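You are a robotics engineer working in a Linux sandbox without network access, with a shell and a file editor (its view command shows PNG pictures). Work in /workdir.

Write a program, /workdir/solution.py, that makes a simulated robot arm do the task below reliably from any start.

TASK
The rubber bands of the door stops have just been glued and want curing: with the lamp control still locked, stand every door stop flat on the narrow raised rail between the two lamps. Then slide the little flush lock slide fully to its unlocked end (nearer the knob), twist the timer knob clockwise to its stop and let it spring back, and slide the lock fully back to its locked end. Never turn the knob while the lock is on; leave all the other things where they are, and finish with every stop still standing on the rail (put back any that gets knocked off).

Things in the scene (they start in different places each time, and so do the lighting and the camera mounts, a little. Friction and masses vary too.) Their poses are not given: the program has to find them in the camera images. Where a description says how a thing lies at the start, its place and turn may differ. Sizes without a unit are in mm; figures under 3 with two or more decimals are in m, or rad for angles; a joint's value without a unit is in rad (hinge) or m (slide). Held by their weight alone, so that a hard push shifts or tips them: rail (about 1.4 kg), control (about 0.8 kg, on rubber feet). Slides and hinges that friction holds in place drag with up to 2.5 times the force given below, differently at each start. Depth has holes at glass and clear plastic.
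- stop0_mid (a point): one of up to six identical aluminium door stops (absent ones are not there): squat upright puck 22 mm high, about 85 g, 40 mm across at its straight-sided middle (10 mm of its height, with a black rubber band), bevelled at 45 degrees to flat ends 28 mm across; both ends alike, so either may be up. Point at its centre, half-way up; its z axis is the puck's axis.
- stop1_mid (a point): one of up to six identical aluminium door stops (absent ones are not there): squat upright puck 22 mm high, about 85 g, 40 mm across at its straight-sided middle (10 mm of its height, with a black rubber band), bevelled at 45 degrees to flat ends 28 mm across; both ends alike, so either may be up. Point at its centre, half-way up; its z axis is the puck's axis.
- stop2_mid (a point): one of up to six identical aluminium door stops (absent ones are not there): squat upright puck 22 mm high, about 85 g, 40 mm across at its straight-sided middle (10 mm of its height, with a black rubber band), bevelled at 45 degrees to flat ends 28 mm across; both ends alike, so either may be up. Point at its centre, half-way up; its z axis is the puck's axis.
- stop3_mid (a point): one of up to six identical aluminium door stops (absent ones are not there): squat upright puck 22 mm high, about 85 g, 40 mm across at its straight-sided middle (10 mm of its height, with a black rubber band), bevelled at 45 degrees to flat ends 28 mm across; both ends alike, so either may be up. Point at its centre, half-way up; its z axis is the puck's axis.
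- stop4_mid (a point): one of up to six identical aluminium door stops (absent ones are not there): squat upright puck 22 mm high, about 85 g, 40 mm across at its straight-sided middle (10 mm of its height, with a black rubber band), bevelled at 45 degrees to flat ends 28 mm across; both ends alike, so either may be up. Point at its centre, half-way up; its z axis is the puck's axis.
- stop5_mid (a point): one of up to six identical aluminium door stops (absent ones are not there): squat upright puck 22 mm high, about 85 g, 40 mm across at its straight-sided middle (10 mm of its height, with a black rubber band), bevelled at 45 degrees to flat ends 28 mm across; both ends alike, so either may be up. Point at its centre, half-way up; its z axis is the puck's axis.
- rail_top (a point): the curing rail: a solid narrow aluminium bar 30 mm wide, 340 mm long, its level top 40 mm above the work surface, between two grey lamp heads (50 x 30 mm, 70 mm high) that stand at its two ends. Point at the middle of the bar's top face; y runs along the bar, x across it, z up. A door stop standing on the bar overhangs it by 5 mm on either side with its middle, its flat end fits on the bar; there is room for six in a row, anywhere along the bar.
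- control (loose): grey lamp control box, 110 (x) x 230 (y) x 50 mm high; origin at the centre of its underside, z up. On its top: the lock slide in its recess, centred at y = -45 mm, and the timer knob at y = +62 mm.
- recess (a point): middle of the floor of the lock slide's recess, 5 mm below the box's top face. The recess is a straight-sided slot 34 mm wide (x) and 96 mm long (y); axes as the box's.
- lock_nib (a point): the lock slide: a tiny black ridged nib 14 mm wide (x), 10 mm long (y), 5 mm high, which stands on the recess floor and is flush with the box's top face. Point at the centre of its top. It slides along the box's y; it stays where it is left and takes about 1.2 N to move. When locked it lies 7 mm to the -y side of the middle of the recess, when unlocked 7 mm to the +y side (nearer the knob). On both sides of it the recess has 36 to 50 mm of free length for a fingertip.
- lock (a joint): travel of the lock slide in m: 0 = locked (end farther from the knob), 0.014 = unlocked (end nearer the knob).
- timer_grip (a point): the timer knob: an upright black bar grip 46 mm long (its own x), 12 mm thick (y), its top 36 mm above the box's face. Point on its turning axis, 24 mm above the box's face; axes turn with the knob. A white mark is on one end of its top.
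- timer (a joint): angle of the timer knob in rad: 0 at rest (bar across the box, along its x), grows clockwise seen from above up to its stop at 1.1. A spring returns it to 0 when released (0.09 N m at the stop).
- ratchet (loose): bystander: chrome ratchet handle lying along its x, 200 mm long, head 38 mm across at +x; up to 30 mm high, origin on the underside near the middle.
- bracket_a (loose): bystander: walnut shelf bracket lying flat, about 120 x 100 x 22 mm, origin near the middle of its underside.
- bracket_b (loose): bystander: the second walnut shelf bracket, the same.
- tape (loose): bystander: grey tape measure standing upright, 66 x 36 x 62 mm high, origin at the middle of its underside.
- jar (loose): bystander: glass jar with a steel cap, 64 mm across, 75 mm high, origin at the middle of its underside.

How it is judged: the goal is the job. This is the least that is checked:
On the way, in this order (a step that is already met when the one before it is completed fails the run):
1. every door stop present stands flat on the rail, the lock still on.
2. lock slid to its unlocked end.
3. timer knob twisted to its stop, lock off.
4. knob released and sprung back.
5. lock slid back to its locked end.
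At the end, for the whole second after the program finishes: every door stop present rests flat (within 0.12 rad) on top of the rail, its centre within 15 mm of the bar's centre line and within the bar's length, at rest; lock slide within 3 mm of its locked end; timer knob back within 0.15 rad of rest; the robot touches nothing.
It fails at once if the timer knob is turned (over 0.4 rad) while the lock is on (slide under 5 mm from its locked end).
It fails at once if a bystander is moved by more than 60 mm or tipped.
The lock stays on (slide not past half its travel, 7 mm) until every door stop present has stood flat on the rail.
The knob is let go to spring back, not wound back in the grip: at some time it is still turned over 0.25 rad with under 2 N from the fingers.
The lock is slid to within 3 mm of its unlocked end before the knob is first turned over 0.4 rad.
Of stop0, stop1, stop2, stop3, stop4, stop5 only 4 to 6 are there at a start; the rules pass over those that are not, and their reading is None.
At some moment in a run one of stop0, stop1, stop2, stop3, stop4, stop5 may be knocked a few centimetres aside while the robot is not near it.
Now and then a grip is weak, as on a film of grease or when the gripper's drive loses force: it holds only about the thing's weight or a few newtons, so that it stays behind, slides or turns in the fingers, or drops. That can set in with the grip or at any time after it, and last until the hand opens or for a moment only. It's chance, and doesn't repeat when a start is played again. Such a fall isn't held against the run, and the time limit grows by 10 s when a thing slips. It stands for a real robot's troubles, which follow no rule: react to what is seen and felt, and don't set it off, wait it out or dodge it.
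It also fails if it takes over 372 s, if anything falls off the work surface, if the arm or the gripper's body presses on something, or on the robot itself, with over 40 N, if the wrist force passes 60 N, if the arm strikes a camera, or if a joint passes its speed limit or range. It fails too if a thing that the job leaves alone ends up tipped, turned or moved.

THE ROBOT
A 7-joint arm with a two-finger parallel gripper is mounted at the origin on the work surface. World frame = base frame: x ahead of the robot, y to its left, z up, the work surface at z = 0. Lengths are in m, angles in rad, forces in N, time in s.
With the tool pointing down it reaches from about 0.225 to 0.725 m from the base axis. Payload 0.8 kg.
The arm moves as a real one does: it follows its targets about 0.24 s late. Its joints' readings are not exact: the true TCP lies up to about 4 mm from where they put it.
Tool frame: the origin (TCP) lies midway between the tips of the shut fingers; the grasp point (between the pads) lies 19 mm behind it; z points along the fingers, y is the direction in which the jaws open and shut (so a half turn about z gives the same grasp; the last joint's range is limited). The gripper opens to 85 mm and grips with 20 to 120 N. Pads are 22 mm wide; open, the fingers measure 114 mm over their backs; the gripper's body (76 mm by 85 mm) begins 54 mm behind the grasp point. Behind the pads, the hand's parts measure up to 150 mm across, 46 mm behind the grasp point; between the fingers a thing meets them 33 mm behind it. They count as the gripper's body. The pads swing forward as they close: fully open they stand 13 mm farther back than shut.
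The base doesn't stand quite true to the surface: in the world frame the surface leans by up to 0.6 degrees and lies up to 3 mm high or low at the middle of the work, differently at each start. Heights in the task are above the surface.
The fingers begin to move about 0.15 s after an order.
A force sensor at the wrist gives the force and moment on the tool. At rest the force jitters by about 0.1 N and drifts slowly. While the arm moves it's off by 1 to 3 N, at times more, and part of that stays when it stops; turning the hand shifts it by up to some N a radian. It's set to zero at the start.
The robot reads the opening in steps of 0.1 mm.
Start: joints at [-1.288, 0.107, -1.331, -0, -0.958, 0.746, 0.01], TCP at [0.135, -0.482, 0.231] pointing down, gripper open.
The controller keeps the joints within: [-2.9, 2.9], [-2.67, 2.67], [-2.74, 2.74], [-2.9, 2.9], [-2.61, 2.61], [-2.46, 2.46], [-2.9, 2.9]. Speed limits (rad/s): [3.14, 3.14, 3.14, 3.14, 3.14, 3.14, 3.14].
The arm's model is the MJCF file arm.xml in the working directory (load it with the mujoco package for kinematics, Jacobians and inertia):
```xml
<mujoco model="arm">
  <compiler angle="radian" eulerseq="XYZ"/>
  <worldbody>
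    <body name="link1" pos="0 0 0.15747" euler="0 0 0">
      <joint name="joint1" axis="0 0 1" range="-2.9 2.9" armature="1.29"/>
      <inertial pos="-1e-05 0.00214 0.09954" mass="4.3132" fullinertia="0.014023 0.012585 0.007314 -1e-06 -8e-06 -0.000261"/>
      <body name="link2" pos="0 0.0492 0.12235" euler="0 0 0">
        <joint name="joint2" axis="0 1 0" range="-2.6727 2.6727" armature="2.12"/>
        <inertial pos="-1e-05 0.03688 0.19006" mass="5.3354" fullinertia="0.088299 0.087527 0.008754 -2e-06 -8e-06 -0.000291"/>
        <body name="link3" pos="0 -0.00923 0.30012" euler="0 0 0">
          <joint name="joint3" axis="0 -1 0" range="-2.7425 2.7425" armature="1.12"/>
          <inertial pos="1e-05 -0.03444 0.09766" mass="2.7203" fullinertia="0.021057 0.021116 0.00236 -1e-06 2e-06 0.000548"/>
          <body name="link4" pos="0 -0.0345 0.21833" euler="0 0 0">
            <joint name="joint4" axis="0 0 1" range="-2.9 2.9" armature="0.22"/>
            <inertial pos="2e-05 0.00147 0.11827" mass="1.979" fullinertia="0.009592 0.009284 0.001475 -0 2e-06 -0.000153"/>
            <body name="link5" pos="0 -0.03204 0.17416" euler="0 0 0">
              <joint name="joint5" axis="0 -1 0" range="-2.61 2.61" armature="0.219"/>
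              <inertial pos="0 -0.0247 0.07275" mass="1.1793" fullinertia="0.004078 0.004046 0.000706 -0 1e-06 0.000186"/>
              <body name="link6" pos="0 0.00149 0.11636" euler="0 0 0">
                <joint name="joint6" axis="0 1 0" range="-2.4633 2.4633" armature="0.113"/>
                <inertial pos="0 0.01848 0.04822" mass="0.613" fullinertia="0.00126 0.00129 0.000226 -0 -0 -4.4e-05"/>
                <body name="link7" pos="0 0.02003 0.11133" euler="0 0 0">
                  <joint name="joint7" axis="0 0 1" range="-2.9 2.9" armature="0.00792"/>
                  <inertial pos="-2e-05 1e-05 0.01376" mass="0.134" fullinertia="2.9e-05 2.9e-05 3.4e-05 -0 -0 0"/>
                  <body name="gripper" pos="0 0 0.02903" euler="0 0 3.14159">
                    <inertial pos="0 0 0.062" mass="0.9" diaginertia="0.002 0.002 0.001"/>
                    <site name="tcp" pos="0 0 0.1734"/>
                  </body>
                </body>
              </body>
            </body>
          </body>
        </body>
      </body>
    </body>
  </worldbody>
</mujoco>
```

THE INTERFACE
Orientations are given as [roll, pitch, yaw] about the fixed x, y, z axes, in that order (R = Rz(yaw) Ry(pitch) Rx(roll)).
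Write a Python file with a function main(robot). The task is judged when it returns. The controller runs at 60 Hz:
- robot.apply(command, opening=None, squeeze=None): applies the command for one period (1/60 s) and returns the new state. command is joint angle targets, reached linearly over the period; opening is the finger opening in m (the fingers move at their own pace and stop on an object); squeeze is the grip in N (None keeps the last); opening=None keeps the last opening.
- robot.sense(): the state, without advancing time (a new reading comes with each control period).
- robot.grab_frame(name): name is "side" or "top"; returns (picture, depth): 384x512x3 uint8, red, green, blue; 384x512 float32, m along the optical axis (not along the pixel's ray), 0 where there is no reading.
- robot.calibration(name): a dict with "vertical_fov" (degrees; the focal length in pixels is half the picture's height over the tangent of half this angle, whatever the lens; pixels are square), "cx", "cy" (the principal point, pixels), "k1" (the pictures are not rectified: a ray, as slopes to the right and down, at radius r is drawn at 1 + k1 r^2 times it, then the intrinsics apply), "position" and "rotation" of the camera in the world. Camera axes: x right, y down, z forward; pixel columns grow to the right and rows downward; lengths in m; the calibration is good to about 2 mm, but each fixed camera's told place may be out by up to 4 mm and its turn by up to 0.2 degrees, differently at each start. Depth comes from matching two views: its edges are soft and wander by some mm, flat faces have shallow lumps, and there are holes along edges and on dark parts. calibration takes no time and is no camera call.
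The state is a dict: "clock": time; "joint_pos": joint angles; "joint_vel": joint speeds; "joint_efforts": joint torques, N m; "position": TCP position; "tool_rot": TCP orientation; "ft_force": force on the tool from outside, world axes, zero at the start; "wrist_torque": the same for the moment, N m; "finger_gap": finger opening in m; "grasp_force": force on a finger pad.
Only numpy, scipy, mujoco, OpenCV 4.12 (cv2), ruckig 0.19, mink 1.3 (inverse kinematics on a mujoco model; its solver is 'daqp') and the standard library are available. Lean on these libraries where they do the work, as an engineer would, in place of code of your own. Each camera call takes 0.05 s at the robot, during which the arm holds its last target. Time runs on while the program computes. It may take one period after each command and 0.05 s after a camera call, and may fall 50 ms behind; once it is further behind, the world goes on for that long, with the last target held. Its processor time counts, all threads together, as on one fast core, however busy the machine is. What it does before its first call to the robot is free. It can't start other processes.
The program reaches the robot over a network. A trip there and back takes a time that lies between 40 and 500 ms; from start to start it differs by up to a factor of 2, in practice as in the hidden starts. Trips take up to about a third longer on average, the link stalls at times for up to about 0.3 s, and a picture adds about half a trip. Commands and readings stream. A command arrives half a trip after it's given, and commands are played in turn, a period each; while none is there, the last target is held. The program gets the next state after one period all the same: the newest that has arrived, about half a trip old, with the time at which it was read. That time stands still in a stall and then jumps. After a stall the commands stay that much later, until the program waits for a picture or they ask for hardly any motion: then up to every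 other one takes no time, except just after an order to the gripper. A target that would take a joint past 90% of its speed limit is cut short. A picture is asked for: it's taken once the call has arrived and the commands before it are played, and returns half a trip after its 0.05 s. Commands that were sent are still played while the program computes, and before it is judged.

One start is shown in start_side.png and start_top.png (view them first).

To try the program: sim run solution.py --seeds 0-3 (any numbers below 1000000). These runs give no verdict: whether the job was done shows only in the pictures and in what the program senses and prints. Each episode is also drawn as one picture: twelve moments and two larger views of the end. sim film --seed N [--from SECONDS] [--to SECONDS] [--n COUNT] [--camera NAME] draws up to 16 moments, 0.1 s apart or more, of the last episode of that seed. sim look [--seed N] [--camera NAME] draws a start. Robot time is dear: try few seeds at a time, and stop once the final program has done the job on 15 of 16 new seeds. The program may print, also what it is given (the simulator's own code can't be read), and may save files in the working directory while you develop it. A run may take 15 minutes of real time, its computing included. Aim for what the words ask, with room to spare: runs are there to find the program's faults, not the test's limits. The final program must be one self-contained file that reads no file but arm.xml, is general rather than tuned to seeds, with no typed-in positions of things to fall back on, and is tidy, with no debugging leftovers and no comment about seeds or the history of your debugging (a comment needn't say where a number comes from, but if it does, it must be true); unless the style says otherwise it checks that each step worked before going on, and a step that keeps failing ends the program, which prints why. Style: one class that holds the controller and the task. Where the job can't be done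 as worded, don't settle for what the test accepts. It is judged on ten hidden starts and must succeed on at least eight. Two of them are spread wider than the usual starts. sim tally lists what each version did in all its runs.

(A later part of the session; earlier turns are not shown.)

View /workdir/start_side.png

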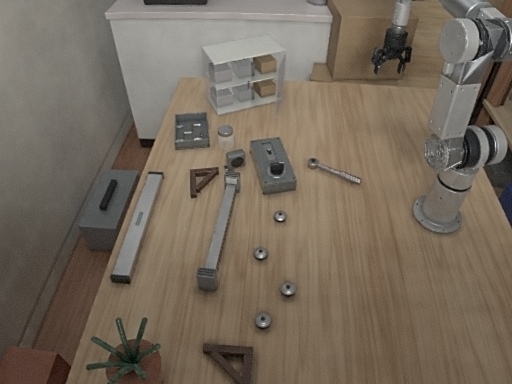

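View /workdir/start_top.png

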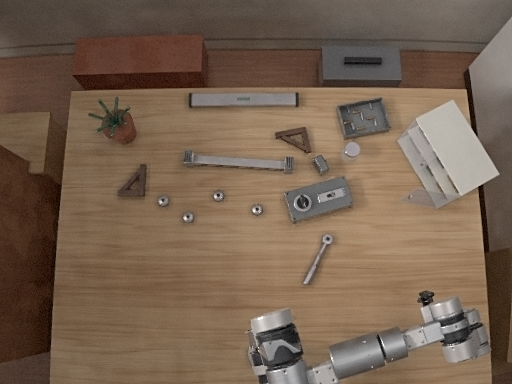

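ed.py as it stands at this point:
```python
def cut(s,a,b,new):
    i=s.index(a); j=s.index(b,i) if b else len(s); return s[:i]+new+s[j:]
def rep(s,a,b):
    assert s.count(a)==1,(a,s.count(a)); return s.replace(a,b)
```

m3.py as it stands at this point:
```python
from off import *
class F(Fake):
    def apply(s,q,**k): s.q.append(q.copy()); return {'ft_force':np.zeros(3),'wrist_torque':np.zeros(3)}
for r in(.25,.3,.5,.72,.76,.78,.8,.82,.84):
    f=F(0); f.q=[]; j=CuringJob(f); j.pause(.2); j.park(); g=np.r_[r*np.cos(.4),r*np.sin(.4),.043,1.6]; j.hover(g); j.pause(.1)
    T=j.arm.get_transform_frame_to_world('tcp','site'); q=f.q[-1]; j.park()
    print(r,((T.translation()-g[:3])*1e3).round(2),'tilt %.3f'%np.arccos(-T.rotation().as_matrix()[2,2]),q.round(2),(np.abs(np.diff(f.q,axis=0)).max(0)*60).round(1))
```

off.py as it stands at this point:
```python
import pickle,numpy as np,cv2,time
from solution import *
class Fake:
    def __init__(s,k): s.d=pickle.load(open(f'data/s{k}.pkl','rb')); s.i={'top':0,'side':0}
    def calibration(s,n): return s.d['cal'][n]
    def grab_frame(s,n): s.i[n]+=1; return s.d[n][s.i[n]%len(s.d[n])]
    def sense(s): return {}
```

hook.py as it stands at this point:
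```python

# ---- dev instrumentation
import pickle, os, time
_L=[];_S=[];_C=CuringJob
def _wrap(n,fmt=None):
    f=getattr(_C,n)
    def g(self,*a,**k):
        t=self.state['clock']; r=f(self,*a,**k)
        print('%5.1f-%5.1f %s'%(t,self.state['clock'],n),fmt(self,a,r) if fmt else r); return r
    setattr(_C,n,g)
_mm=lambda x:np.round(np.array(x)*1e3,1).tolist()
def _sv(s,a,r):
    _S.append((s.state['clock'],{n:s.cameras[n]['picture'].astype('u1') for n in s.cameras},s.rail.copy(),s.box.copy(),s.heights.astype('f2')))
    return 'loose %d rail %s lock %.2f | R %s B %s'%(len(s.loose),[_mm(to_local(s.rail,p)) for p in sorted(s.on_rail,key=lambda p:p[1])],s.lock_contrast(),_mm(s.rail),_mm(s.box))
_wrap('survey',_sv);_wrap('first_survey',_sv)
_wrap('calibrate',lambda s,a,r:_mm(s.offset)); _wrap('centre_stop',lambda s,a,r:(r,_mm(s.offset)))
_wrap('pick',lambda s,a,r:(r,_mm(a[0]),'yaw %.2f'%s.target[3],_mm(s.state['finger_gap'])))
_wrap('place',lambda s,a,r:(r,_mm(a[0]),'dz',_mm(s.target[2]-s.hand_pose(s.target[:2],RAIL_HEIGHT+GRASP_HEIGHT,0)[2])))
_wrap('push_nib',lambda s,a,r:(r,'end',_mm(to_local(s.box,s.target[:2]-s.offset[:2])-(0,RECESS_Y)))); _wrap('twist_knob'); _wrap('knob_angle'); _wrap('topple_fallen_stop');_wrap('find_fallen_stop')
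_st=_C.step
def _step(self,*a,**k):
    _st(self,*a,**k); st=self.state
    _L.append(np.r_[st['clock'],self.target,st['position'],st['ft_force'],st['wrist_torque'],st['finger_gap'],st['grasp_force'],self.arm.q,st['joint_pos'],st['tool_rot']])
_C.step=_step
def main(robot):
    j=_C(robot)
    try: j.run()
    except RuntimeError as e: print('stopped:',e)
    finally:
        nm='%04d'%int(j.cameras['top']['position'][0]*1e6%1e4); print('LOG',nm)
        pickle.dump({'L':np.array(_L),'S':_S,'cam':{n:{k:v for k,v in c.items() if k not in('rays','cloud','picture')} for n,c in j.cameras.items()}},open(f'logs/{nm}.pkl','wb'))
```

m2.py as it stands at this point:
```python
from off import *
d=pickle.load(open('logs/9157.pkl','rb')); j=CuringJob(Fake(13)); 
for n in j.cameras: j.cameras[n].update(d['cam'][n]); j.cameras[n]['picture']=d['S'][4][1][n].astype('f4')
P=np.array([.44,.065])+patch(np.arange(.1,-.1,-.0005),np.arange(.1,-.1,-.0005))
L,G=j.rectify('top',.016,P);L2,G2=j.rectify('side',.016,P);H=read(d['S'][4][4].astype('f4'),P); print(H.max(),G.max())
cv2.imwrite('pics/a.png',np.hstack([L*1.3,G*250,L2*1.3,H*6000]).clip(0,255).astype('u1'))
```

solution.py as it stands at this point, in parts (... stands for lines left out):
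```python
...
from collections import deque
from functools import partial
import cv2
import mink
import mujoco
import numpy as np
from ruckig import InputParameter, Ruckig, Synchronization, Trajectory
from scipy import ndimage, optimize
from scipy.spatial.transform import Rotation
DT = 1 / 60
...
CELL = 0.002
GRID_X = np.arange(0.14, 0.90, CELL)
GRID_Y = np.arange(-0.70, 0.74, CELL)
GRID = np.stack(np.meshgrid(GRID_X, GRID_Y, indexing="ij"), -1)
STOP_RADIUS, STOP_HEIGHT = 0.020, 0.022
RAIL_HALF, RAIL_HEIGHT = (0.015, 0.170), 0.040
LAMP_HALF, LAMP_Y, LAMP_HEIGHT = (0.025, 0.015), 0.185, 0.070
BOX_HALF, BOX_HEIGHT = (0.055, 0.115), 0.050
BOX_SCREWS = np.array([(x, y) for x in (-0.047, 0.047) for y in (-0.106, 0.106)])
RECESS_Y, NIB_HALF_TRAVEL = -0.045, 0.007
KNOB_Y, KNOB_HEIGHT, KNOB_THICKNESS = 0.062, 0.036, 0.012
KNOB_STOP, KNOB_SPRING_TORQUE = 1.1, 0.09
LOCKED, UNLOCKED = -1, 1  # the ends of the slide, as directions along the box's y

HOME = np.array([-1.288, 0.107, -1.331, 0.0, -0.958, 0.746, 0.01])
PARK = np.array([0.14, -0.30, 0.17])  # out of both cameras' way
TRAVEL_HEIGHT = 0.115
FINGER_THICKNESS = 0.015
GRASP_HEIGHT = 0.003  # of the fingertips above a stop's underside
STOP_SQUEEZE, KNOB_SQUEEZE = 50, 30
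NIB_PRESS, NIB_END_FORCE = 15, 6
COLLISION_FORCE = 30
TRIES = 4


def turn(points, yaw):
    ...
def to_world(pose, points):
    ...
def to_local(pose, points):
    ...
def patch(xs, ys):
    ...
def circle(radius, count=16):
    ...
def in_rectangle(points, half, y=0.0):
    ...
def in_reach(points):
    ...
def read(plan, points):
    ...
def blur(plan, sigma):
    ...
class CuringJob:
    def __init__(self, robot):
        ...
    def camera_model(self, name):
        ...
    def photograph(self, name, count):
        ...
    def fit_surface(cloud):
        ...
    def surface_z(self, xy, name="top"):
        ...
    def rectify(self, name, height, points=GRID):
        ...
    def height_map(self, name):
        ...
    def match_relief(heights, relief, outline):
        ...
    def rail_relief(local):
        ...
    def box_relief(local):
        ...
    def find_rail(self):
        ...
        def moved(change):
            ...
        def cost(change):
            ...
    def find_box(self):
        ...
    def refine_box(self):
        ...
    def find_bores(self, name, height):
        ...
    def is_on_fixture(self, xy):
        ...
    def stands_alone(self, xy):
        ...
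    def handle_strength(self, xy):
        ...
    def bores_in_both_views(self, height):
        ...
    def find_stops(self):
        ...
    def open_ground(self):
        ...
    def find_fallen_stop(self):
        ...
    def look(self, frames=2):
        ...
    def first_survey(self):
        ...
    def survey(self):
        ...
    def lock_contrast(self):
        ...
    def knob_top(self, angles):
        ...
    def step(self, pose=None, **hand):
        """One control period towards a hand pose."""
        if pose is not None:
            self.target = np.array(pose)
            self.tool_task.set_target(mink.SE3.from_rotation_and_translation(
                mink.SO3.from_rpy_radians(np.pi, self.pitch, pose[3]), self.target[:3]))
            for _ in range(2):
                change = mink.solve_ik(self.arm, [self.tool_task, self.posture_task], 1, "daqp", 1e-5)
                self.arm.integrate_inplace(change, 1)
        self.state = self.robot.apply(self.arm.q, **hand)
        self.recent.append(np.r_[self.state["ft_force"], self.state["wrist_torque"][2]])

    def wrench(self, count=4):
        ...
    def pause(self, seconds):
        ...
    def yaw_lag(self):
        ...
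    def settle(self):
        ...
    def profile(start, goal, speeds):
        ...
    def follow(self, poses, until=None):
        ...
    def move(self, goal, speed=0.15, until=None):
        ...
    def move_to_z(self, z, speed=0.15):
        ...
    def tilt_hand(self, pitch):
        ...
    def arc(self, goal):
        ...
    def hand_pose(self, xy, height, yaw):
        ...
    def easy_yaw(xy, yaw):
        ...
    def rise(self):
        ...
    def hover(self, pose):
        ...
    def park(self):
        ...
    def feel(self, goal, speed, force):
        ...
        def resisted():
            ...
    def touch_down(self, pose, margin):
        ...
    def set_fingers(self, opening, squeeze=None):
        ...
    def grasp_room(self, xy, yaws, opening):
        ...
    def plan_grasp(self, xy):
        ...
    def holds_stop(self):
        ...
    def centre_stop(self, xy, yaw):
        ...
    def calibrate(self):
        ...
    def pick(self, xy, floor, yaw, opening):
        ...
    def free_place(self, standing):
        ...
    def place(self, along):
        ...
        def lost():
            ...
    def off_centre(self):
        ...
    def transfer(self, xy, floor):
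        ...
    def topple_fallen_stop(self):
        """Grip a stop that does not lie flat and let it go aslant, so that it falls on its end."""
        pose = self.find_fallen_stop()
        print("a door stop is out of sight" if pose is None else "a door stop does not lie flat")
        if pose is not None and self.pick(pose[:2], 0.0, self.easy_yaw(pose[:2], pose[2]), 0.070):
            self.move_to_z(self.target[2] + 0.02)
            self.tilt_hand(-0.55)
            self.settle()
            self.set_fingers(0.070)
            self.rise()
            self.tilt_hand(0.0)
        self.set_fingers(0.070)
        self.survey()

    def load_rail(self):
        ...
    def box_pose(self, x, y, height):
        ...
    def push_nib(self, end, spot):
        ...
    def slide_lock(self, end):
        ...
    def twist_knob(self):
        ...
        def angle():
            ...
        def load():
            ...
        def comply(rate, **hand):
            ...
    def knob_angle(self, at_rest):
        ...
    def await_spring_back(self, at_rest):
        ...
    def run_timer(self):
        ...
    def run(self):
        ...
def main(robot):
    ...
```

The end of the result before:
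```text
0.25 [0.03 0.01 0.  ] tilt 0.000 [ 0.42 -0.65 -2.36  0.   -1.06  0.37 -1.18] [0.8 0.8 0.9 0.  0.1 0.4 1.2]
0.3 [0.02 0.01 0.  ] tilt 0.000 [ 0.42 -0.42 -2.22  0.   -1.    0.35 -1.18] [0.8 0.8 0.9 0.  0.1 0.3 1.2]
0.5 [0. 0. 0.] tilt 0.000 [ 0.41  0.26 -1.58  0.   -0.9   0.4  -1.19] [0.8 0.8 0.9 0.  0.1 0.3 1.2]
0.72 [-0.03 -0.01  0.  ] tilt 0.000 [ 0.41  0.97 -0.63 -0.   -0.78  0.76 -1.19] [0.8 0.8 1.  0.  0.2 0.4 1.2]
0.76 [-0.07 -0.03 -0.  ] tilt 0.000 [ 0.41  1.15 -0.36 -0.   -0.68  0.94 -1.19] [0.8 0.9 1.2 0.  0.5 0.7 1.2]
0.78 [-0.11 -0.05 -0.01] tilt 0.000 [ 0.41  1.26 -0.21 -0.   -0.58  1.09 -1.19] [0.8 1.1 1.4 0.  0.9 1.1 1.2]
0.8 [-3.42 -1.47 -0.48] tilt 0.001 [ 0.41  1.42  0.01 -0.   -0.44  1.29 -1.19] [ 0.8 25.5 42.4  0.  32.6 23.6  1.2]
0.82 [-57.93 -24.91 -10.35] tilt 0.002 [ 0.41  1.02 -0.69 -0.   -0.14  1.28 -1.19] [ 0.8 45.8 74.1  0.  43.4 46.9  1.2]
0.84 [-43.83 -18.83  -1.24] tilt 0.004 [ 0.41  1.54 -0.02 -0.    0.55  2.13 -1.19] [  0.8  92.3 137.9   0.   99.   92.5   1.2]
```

```bash
cd /workdir; python - <<'E'
from ed import *
s=open('solution.py').read()
s=cut(s,"            self.tool_task.set_target(mink","            for _ in range(2)",'''            radius = np.hypot(pose[0], pose[1])
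            lean = max(radius - UPRIGHT_REACH, 0) / 0.28
            rotation = (mink.SO3.exp(lean / radius * np.array([pose[1], -pose[0], 0]))
                        @ mink.SO3.from_rpy_radians(np.pi, self.pitch, pose[3]))
            self.tool_task.set_target(
                mink.SE3.from_rotation_and_translation(rotation, self.target[:3]))
''')
s=rep(s,"TRAVEL_HEIGHT = 0.115\n","TRAVEL_HEIGHT = 0.115\nUPRIGHT_REACH = 0.77  # farther from the base axis the hand leans outwards\n")
s=rep(s,"            self.tilt_hand(-0.55)\n","            outwards = -np.sign(turn((1, 0), self.target[3]) @ pose[:2])\n            self.tilt_hand(0.55 * outwards)\n")
open('solution.py','w').write(s)
E
python m3.py | tail -5; cat solution.py hook.py > dev.py; time sim run dev.py --seeds 1-4 > o1.txt; cut -c1-190 o1.txt
```

```text
0.76 [-0.07 -0.03 -0.  ] tilt 0.000 [ 0.41  1.15 -0.36 -0.   -0.68  0.94 -1.19] [0.8 0.9 1.2 0.  0.5 0.7 1.2]
0.78 [-0.08 -0.03 -0.  ] tilt 0.036 [ 0.41  1.19 -0.3  -0.   -0.64  0.97 -1.19] [0.8 1.1 1.4 0.  0.9 1.1 1.2]
0.8 [-0.07 -0.03 -0.  ] tilt 0.107 [ 0.41  1.18 -0.32 -0.   -0.65  0.88 -1.19] [0.8 1.2 1.6 0.  1.4 1.7 1.2]
0.82 [-0.07 -0.03 -0.  ] tilt 0.179 [ 0.41  1.17 -0.35 -0.   -0.66  0.79 -1.19] [0.8 1.5 1.9 0.  1.8 2.1 1.2]
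0.84 [-0.06 -0.03 -0.  ] tilt 0.250 [ 0.41  1.16 -0.37 -0.   -0.66  0.7  -1.19] [0.8 1.6 2.  0.  2.  2.4 1.2]
seed 1: ran (186.02 s, 3.73 s of it while the program computed)
  peaks (forces smoothed over 0.04 s; joint_speed as a share of its limit): {'wrist_N': 18.2, 'joint_speed': 0.5}
  printed:
      0.4-  0.4 first_survey loose 5 rail [] lock -1.01 | R [697.5, 47.3, 109.0] B [568.0, -327.4, -28.3]
      0.4- 23.4 centre_stop (True, [3.2, -3.7, -0.3])
     23.4- 26.7 survey loose 5 rail [] lock -1.03 | R [697.5, 47.3, 109.0] B [568.0, -327.4, -28.4]
      0.4- 26.7 calibrate [8.0, -4.9, -0.3]
     26.7- 35.2 pick (True, [415.5, -121.8], 'yaw 1.68', 37.7)
     35.2- 43.6 place (True, -134.0, 'dz', -0.5)
     43.6- 46.3 survey loose 4 rail [[0.5, -135.3]] lock -0.96 | R [697.5, 47.3, 109.0] B [568.0, -327.4, -28.3]
     46.3- 55.3 pick (True, [411.4, 112.3], 'yaw 1.68', 37.6)
     55.3- 63.4 place (True, -79.0, 'dz', -0.2)
     63.4- 66.1 survey loose 3 rail [[0.5, -135.4], [-0.1, -78.6]] lock -0.98 | R [697.5, 47.3, 109.0] B [568.0, -327.4, -28.5]
     66.1- 75.3 pick (True, [489.4, 188.7], 'yaw 1.68', 37.6)
     75.3- 83.1 place (True, -22.0, 'dz', 0.2)
     83.1- 86.0 survey loose 2 rail [[0.5, -135.4], [-0.1, -78.7], [-0.2, -22.4]] lock -0.95 | R [697.5, 47.3, 109.0] B [568.0, -327.4, -28.3]
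     86.0- 95.7 pick (True, [378.7, 418.4], 'yaw 1.68', 37.5)
     95.7-103.9 place (True, 34.0, 'dz', 0.7)
    103.9-106.9 survey loose 1 rail [[0.5, -135.4], [0.0, -78.7], [-0.2, -22.4], [-0.1, 34.7]] lock -0.97 | R [697.5, 47.3, 109.0] B [568.0, -327.4, -28.3]
    106.9-116.6 pick (True, [497.5, 521.7], 'yaw 1.68', 37.5)
    116.6-124.6 place (True, 91.0, 'dz', 1.2)
    124.6-127.6 survey loose 0 rail [[0.5, -135.3], [-0.0, -78.7], [-0.3, -22.4], [-0.2, 34.7], [0.2, 91.0]] lock -0.99 | R [697.5, 47.3, 109.0] B [568.0, -327.4, -28.3]
    127.6-142.8 push_nib (np.float64(0.013800597607588977), 'end', [0.3, 10.8])
    142.8-145.1 survey loose 0 rail [[0.4, -135.3], [-0.0, -78.7], [-0.2, -22.4], [-0.2, 34.7], [-4.2, 73.2], [0.1, 91.1]] lock 0.97 | R [697.5, 47.3, 109.0] B [568.0, -327.4, -28.3]
    145.1-166.5 twist_knob True
    166.5-167.9 survey loose 0 rail [[0.5, -135.4], [-0.0, -78.7], [-0.2, -22.4], [-0.2, 34.7], [0.0, 91.0]] lock 0.95 | R [697.5, 47.3, 109.0] B [566.0, -327.2, -64.7]
    167.9-167.9 knob_angle -0.04000000000000009
    167.9-181.1 push_nib (np.float64(0.014270447999199003), 'end', [0.2, -11.3])
    181.1-183.4 survey loose 0 rail [[0.5, -135.3], [-0.0, -78.7], [-0.2, -22.3], [-0.2, 34.7], [0.1, 91.0]] lock -0.93 | R [697.5, 47.3, 109.0] B [565.8, -327.2, -63.6]
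    done: 5 door stops on the rail, timer run, lock on
    LOG 8443
seed 2: ran (342.52 s, 7.58 s of it while the program computed)
  peaks (forces smoothed over 0.04 s; joint_speed as a share of its limit): {'wrist_N': 18.22, 'joint_speed': 0.59}
  printed:
      0.4-  0.4 first_survey loose 6 rail [] lock -0.99 | R [698.7, 104.6, -100.3] B [546.8, -330.7, -78.5]
      0.4- 24.6 centre_stop (True, [-0.3, 1.7, -0.8])
     24.6- 28.1 survey loose 6 rail [] lock -0.63 | R [698.7, 104.6, -100.3] B [546.2, -330.4, -85.0]
      0.4- 28.1 calibrate [-1.9, 2.1, -0.8]
     28.1- 36.9 pick (True, [596.9, -4.9], 'yaw 1.47', 37.5)
     36.9- 44.4 place (True, -134.0, 'dz', 0.1)
     44.4- 47.1 survey loose 5 rail [[1.3, -134.1]] lock -0.64 | R [698.7, 104.6, -100.3] B [546.2, -330.4, -85.0]
     47.1- 56.3 pick (True, [424.1, 122.1], 'yaw 1.47', 37.6)
     56.3- 64.4 place (True, -80.0, 'dz', -1.2)
     64.4- 67.3 survey loose 4 rail [[1.3, -134.2], [0.4, -79.8]] lock -0.59 | R [698.7, 104.6, -100.3] B [546.2, -330.4, -85.0]
     67.3- 76.5 pick (True, [632.1, 231.1], 'yaw 0.60', 37.6)
     76.5- 84.4 place (True, -25.0, 'dz', 0.2)
     84.4- 87.4 survey loose 3 rail [[1.3, -134.2], [0.5, -79.8], [-11.5, -44.0], [0.3, -25.4]] lock -0.66 | R [698.7, 104.6, -100.3] B [546.2, -330.4, -85.0]
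     87.4- 95.9 pick (False, [682.9, 61.9], 'yaw 1.30', 0.5)
    a door stop was missed or slipped; looking again
     96.6- 99.5 survey loose 3 rail [[1.3, -134.2], [0.5, -79.9], [-11.4, -29.9], [-3.1, -10.1]] lock -0.62 | R [698.7, 104.6, -100.3] B [546.2, -330.5, -85.0]
     99.5-108.0 pick (False, [684.4, 76.0], 'yaw 1.47', 0.5)
    a door stop was missed or slipped; looking again
    108.8-111.7 survey loose 3 rail [[1.3, -134.2], [0.5, -80.2], [-10.8, 8.6]] lock -0.64 | R [698.7, 104.6, -100.3] B [546.2, -330.4, -85.0]
    111.7-120.5 pick (True, [688.8, 114.1], 'yaw 1.47', 37.6)
    120.5-127.2 place (True, -25.0, 'dz', 0.4)
    127.2-130.1 survey loose 3 rail [[1.3, -134.2], [0.5, -79.9], [-11.5, -44.0], [0.2, -25.2]] lock -0.64 | R [698.7, 104.6, -100.3] B [546.2, -330.4, -85.0]
    130.1-138.9 pick (False, [682.9, 61.9], 'yaw 1.47', 22.3)
    a door stop was missed or slipped; looking again
    139.5-142.4 survey loose 3 rail [[1.3, -134.3], [0.5, -79.9], [-11.1, -18.6]] lock -0.61 | R [698.7, 104.6, -100.3] B [546.2, -330.4, -85.0]
    142.4-151.2 pick (True, [685.8, 87.2], 'yaw 1.47', 37.6)
    151.2-157.6 place (True, -25.0, 'dz', 0.4)
    157.6-160.6 survey loose 3 rail [[1.2, -134.2], [0.5, -79.8], [-11.4, -43.9], [-0.4, -25.1]] lock -0.59 | R [698.7, 104.6, -100.3] B [546.2, -330.9, -85.0]
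    160.6-169.3 pick (False, [683.0, 62.0], 'yaw 1.47', 21.6)
    a door stop was missed or slipped; looking again
    169.8-172.8 survey loose 3 rail [[1.2, -134.2], [0.4, -79.8], [-10.7, -18.5]] lock -0.58 | R [698.7, 104.6, -100.3] B [546.2, -330.5, -85.0]
    172.8-181.5 pick (True, [686.2, 87.2], 'yaw 1.47', 37.6)
    181.5-187.9 place (True, -25.0, 'dz', 0.4)
    187.9-190.9 survey loose 3 rail [[1.3, -134.2], [0.5, -79.8], [0.1, -25.0]] lock -0.65 | R [698.7, 104.6, -100.3] B [546.2, -330.4, -85.0]
    190.9-200.5 pick (True, [465.1, 383.4], 'yaw 1.47', 37.5)
    200.5-208.6 place (True, 30.0, 'dz', -0.7)
    208.6-211.7 survey loose 2 rail [[1.3, -134.2], [0.5, -79.8], [-12.4, -43.8], [0.2, -25.0], [-13.0, 10.3], [-2.9, 30.4]] lock -0.63 | R [698.7, 104.6, -100.3] B [546.2, -330.4, -85.0]
    211.7-220.1 pick (False, [682.0, 62.2], 'yaw 1.47', 0.5)
    a door stop was missed or slipped; looking again
    220.8-223.8 survey loose 3 rail [[1.3, -134.2], [0.5, -79.9], [-1.9, 32.5]] lock -0.58 | R [698.7, 104.6, -100.3] B [546.2, -330.4, -85.0]
    223.8-233.3 pick (True, [573.1, 409.6], 'yaw 1.47', 37.6)
    233.3-241.3 place (True, -26.0, 'dz', 0.1)
    241.3-244.3 survey loose 2 rail [[1.3, -134.2], [0.5, -79.8], [2.1, -25.3], [-1.9, 32.5]] lock -0.66 | R [698.7, 104.6, -100.3] B [546.2, -330.4, -85.0]
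    244.3-253.6 pick (True, [461.2, 280.9], 'yaw 1.47', 37.6)
    253.6-261.9 place (True, 86.0, 'dz', -0.9)
    261.9-265.1 survey loose 1 rail [[1.4, -134.2], [0.5, -79.9], [2.1, -25.2], [-1.9, 32.5], [-1.8, 65.5], [1.8, 86.7]] lock -0.62 | R [698.7, 104.6, -100.3] B [546.2, -330.8, -85.0]
    265.1-274.2 pick (True, [609.4, 123.8], 'yaw 1.12', 37.5)
    274.2-281.8 place (True, 140.0, 'dz', -0.1)
    281.8-285.0 survey loose 0 rail [[1.3, -134.2], [0.5, -79.8], [2.2, -25.2], [-1.9, 32.4], [-3.1, 65.4], [1.7, 86.7], [0.8, 139.2]] lock -0.66 | R [698.7, 104.6, -100.3] B [546.2, -330.4,
    285.0-299.9 push_nib (np.float64(0.01398165362168846), 'end', [0.2, 11.0])
    299.9-302.1 survey loose 0 rail [[1.9, -134.1], [0.6, -80.0], [2.6, -25.2], [-10.7, -7.1], [-1.9, 32.4], [-1.6, 65.5], [1.7, 86.9], [0.9, 139.0]] lock 0.68 | R [698.7, 104.6, -100.3] B [
    302.1-322.8 twist_knob True
    322.8-324.3 survey loose 0 rail [[2.0, -134.0], [0.6, -79.9], [-9.7, -44.6], [2.7, -25.2], [-10.9, -7.2], [-1.9, 32.4], [-1.7, 65.5], [1.7, 86.9], [-15.9, 100.6], [0.9, 139.0]] lock -0.0
    324.3-324.3 knob_angle 0.07999999999999985
    324.3-337.6 push_nib (np.float64(0.0142671366463712), 'end', [0.1, -11.3])
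    337.6-339.9 survey loose 0 rail [[1.9, -134.1], [0.6, -80.0], [-9.7, -44.6], [2.6, -25.2], [-10.6, -7.0], [-1.9, 32.3], [-1.6, 65.5], [1.7, 86.9], [0.9, 139.0]] lock -0.24 | R [698.7, 10
    stopped: there is no room left on the rail
    LOG 0711
seed 3: ran (212.23 s, 3.93 s of it while the program computed)
  peaks (forces smoothed over 0.04 s; joint_speed as a share of its limit): {'wrist_N': 17.4, 'joint_speed': 0.6}
  printed:
      0.4-  0.4 first_survey loose 4 rail [] lock -0.73 | R [652.6, 59.8, 19.6] B [453.7, -396.0, -688.3]
      0.4- 23.9 centre_stop (True, [0.1, 2.3, -6.7])
     23.9- 26.9 survey loose 4 rail [] lock -0.73 | R [652.6, 59.8, 19.6] B [454.3, -396.0, -688.4]
      0.4- 26.9 calibrate [2.5, 3.0, -6.7]
     26.9- 35.4 pick (True, [460.5, -82.6], 'yaw 1.59', 37.6)
     35.4- 43.3 place (True, -134.0, 'dz', -0.1)
     43.3- 46.0 survey loose 4 rail [] lock -0.73 | R [652.6, 59.8, 19.6] B [454.4, -396.0, -688.4]
     46.0- 55.0 pick (True, [447.2, 94.9], 'yaw 1.59', 37.7)
     55.0- 62.9 place (True, -134.0, 'dz', -0.7)
     62.9- 65.6 survey loose 3 rail [[-0.3, -132.1]] lock -0.75 | R [652.6, 59.8, 19.6] B [453.6, -396.1, -687.1]
     65.6- 74.6 pick (True, [553.8, 124.3], 'yaw 1.59', 37.7)
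     74.6- 82.4 place (True, -76.0, 'dz', -0.2)
     82.4- 85.2 survey loose 2 rail [[-0.3, -132.1], [-2.8, -93.7], [-0.3, -74.3]] lock -0.69 | R [652.6, 59.8, 19.6] B [454.4, -396.0, -688.4]
     85.2- 94.8 pick (True, [573.4, 323.1], 'yaw 1.59', 37.6)
     94.8-102.8 place (True, -18.0, 'dz', -0.2)
    102.8-105.7 survey loose 1 rail [[-0.3, -132.1], [-3.6, -93.7], [-0.4, -74.2], [0.4, -14.7]] lock -0.73 | R [652.6, 59.8, 19.6] B [453.6, -396.0, -688.4]
    105.7-114.5 pick (True, [565.1, 8.8], 'yaw 1.76', 37.6)
    114.5-122.0 place (True, 42.0, 'dz', 0.5)
    122.0-125.0 survey loose 0 rail [[-0.4, -132.1], [-2.9, -93.7], [-0.3, -74.3], [0.5, -14.8], [0.1, 40.9]] lock -0.68 | R [652.6, 59.8, 19.6] B [453.9, -396.0, -688.4]
    125.0-137.7 push_nib (np.float64(0.01309574228876534), 'end', [0.1, 10.1])
    137.7-139.8 survey loose 0 rail [[-0.4, -132.1], [-2.8, -93.7], [-0.3, -74.2], [0.4, -14.8], [-12.9, 3.9], [0.1, 40.9]] lock 0.85 | R [652.6, 59.8, 19.6] B [453.6, -396.0, -688.4]
    139.8-160.9 twist_knob True
    160.9-162.4 survey loose 0 rail [[-0.4, -132.1], [-3.0, -93.7], [-0.3, -74.3], [0.4, -14.7], [0.0, 40.9]] lock 0.89 | R [652.6, 59.8, 19.6] B [452.0, -396.8, -696.6]
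    162.4-162.4 knob_angle 0.07999999999999985
    162.4-175.5 push_nib (np.float64(0.014217375752385856), 'end', [0.1, -11.2])
    175.5-177.6 survey loose 0 rail [[-0.3, -132.1], [-3.5, -93.7], [-0.3, -74.3], [0.4, -14.7], [-12.6, 4.0], [0.0, 41.0]] lock -0.69 | R [652.6, 59.8, 19.6] B [452.0, -396.9, -696.9]
    177.6-186.3 pick (False, [639.9, 63.6], 'yaw 1.59', 26.2)
    a door stop was missed or slipped; looking again
    186.8-189.8 survey loose 1 rail [[-0.3, -132.1], [-3.5, -93.7], [-0.3, -74.2], [-5.9, 21.9], [0.1, 40.9]] lock -0.70 | R [652.6, 59.8, 19.6] B [452.1, -396.8, -696.4]
    189.8-198.7 pick (True, [576.9, 33.7], 'yaw 0.72', 37.6)
    198.7-206.5 place (True, 97.0, 'dz', 0.6)
    206.5-209.7 survey loose 0 rail [[-0.3, -132.0], [-3.0, -93.8], [-0.3, -74.3], [-5.8, 21.8], [-0.0, 40.9], [0.4, 96.5]] lock -0.77 | R [652.6, 59.8, 19.6] B [452.1, -396.8, -696.5]
    done: 6 door stops on the rail, timer run, lock on
    LOG 1014
seed 4: ran (201.94 s, 4.85 s of it while the program computed)
  peaks (forces smoothed over 0.04 s; joint_speed as a share of its limit): {'wrist_N': 17.82, 'joint_speed': 0.53}
  printed:
      0.5-  0.5 first_survey loose 6 rail [] lock -0.36 | R [604.0, 208.0, -101.1] B [547.5, -183.8, -149.5]
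      0.5- 23.1 centre_stop (True, [-1.4, -1.3, 1.6])
     23.1- 26.3 survey loose 6 rail [] lock -0.35 | R [604.0, 208.0, -101.1] B [547.7, -183.8, -149.9]
      0.5- 26.3 calibrate [1.7, -2.7, 1.6]
     26.3- 34.9 pick (True, [439.4, 53.0], 'yaw 1.47', 37.6)
     34.9- 42.4 place (True, -134.0, 'dz', 0.1)
     42.4- 45.4 survey loose 5 rail [[0.4, -133.9]] lock -0.35 | R [604.0, 208.0, -101.1] B [547.7, -183.8, -149.5]
     45.4- 54.2 pick (True, [534.3, 139.4], 'yaw -0.45', 37.6)
     54.2- 62.6 place (True, -79.0, 'dz', 0.4)
     62.6- 65.7 survey loose 4 rail [[0.7, -133.9], [0.1, -80.0]] lock -0.41 | R [604.0, 208.0, -101.1] B [547.3, -183.8, -149.5]
     65.7- 74.9 pick (True, [492.2, 294.7], 'yaw 1.47', 37.6)
     74.9- 82.4 place (True, -25.0, 'dz', 0.5)
     82.4- 85.5 survey loose 3 rail [[0.7, -133.9], [0.1, -79.9], [0.7, -24.1]] lock -0.42 | R [604.0, 208.0, -101.1] B [547.2, -183.8, -148.3]
     85.5- 94.9 pick (True, [331.9, 299.0], 'yaw 1.47', 37.6)
     94.9-102.5 place (True, 30.0, 'dz', 0.1)
    102.5-105.8 survey loose 2 rail [[0.4, -133.9], [0.0, -79.9], [0.6, -24.1], [-4.8, 10.0], [0.4, 30.6]] lock -0.37 | R [604.0, 208.0, -101.1] B [547.4, -183.8, -149.7]
    105.8-115.0 pick (True, [541.9, 347.4], 'yaw 0.42', 37.6)
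    115.0-122.8 place (True, 87.0, 'dz', 0.7)
    122.8-126.2 survey loose 1 rail [[0.4, -133.9], [0.1, -80.0], [0.6, -24.1], [-4.7, 10.1], [0.4, 30.6], [1.0, 85.7]] lock -0.38 | R [604.0, 208.0, -101.1] B [547.3, -183.8, -149.4]
    126.2-135.6 pick (True, [546.0, 460.3], 'yaw 1.47', 37.5)
    135.6-143.1 place (True, 140.0, 'dz', 0.8)
    143.1-146.5 survey loose 0 rail [[0.4, -134.0], [0.1, -79.9], [0.6, -24.1], [-4.9, 10.1], [0.3, 30.6], [1.1, 85.7], [0.5, 140.4]] lock -0.37 | R [604.0, 208.0, -101.1] B [547.7, -183.8, 
    146.5-159.8 push_nib (np.float64(0.013449442075578296), 'end', [0.2, 10.4])
    159.8-162.0 survey loose 0 rail [[0.4, -133.9], [0.1, -79.9], [0.6, -24.0], [-4.8, 10.2], [0.4, 30.6], [1.1, 85.7], [0.4, 140.3]] lock 0.95 | R [604.0, 208.0, -101.1] B [547.0, -183.7, -
    162.0-182.5 twist_knob True
    182.5-184.3 survey loose 0 rail [[0.4, -133.9], [0.1, -80.0], [0.6, -24.1], [-4.9, 10.1], [0.4, 30.6], [1.2, 85.7], [0.5, 140.3]] lock 0.59 | R [604.0, 208.0, -101.1] B [546.0, -182.0, -
    184.3-184.3 knob_angle 0.01999999999999988
    184.3-197.3 push_nib (np.float64(0.014293838362608748), 'end', [0.3, -11.3])
    197.3-199.5 survey loose 0 rail [[0.4, -133.9], [0.1, -79.9], [0.6, -24.1], [-4.7, 10.1], [0.4, 30.6], [1.1, 85.7], [0.5, 140.4]] lock -0.58 | R [604.0, 208.0, -101.1] B [546.0, -182.0, 
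    done: 7 door stops on the rail, timer run, lock on
    LOG 6465
seed 1 drawn, picture: /workdir/pics/film_29_1.png
seed 2 drawn, picture: /workdir/pics/film_29_2.png
seed 3 drawn, picture: /workdir/pics/film_29_3.png
seed 4 drawn, picture: /workdir/pics/film_29_4.png
4 run

real	8m12.019s
user	0m0.037s
sys	0m0.004s
```

```bash
cd /workdir; grep -A40 '^seed 2' o1.txt | grep -c x; grep -E '^ +(299|322|337)\.' o1.txt | sed 's/rail.*lock/lock/'; grep -E '^ +(182|197|159)\.' o1.txt | sed 's/rail.*lock/lock/'; cat > lg.py <<'E'
from off import *
def load(nm,i,j=None):
    d=pickle.load(open(f'logs/{nm}.pkl','rb')); j=j or CuringJob(Fake(13)); S=d['S'][i]
    for n in j.cameras: j.cameras[n].update(d['cam'][n]); j.cameras[n]['picture']=S[1][n].astype('f4')
    j.rail,j.box,j.heights=S[2].copy(),S[3].copy(),S[4].astype('f4'); return j
E
cat > m2.py <<'E'
from lg import *
rows=[];r2=[]
for nm in('8443','0711','1014','6465'):
    j=load(nm,-1)
    P=to_world(j.rail,patch(np.arange(.04,-.04,-.0005),np.arange(.2,-.2,-.0005)))
    rows.append(np.hstack([j.rectify(n,.062,P)[0]*1.3 for n in('top','side')]))
    r=[]
    for i in (0,1,-3,-2,-1):
        j=load(nm,i,j); P=to_world(j.box,patch(np.arange(.07,-.07,-.0008),np.arange(.135,-.135,-.0008))); L=j.rectify('top',.05,P)[0]*1.4
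        for x,y in BOX_SCREWS: cv2.circle(L,(round((.135-y)/.0008),round((.07-x)/.0008)),8,255)
        r.append(L)
    r2.append(np.hstack(r))
cv2.imwrite('pics/a.png',np.vstack(rows).clip(0,255).astype('u1'));cv2.imwrite('pics/b.png',np.vstack(r2).clip(0,255).astype('u1'))
E
python m2.py
```

View /workdir/pics/a.png

View /workdir/pics/b.png

```text
0
    299.9-302.1 survey loose 0 lock 0.68 | R [698.7, 104.6, -100.3] B [546.2, -330.4, -85.0]
    322.8-324.3 survey loose 0 lock -0.01 | R [698.7, 104.6, -100.3] B [547.0, -329.9, -92.6]
    337.6-339.9 survey loose 0 lock -0.24 | R [698.7, 104.6, -100.3] B [547.0, -329.9, -92.8]
    159.8-162.0 survey loose 0 lock 0.95 | R [604.0, 208.0, -101.1] B [547.0, -183.7, -146.6]
    182.5-184.3 survey loose 0 lock 0.59 | R [604.0, 208.0, -101.1] B [546.0, -182.0, -155.5]
    197.3-199.5 survey loose 0 lock -0.58 | R [604.0, 208.0, -101.1] B [546.0, -182.0, -155.5]
```

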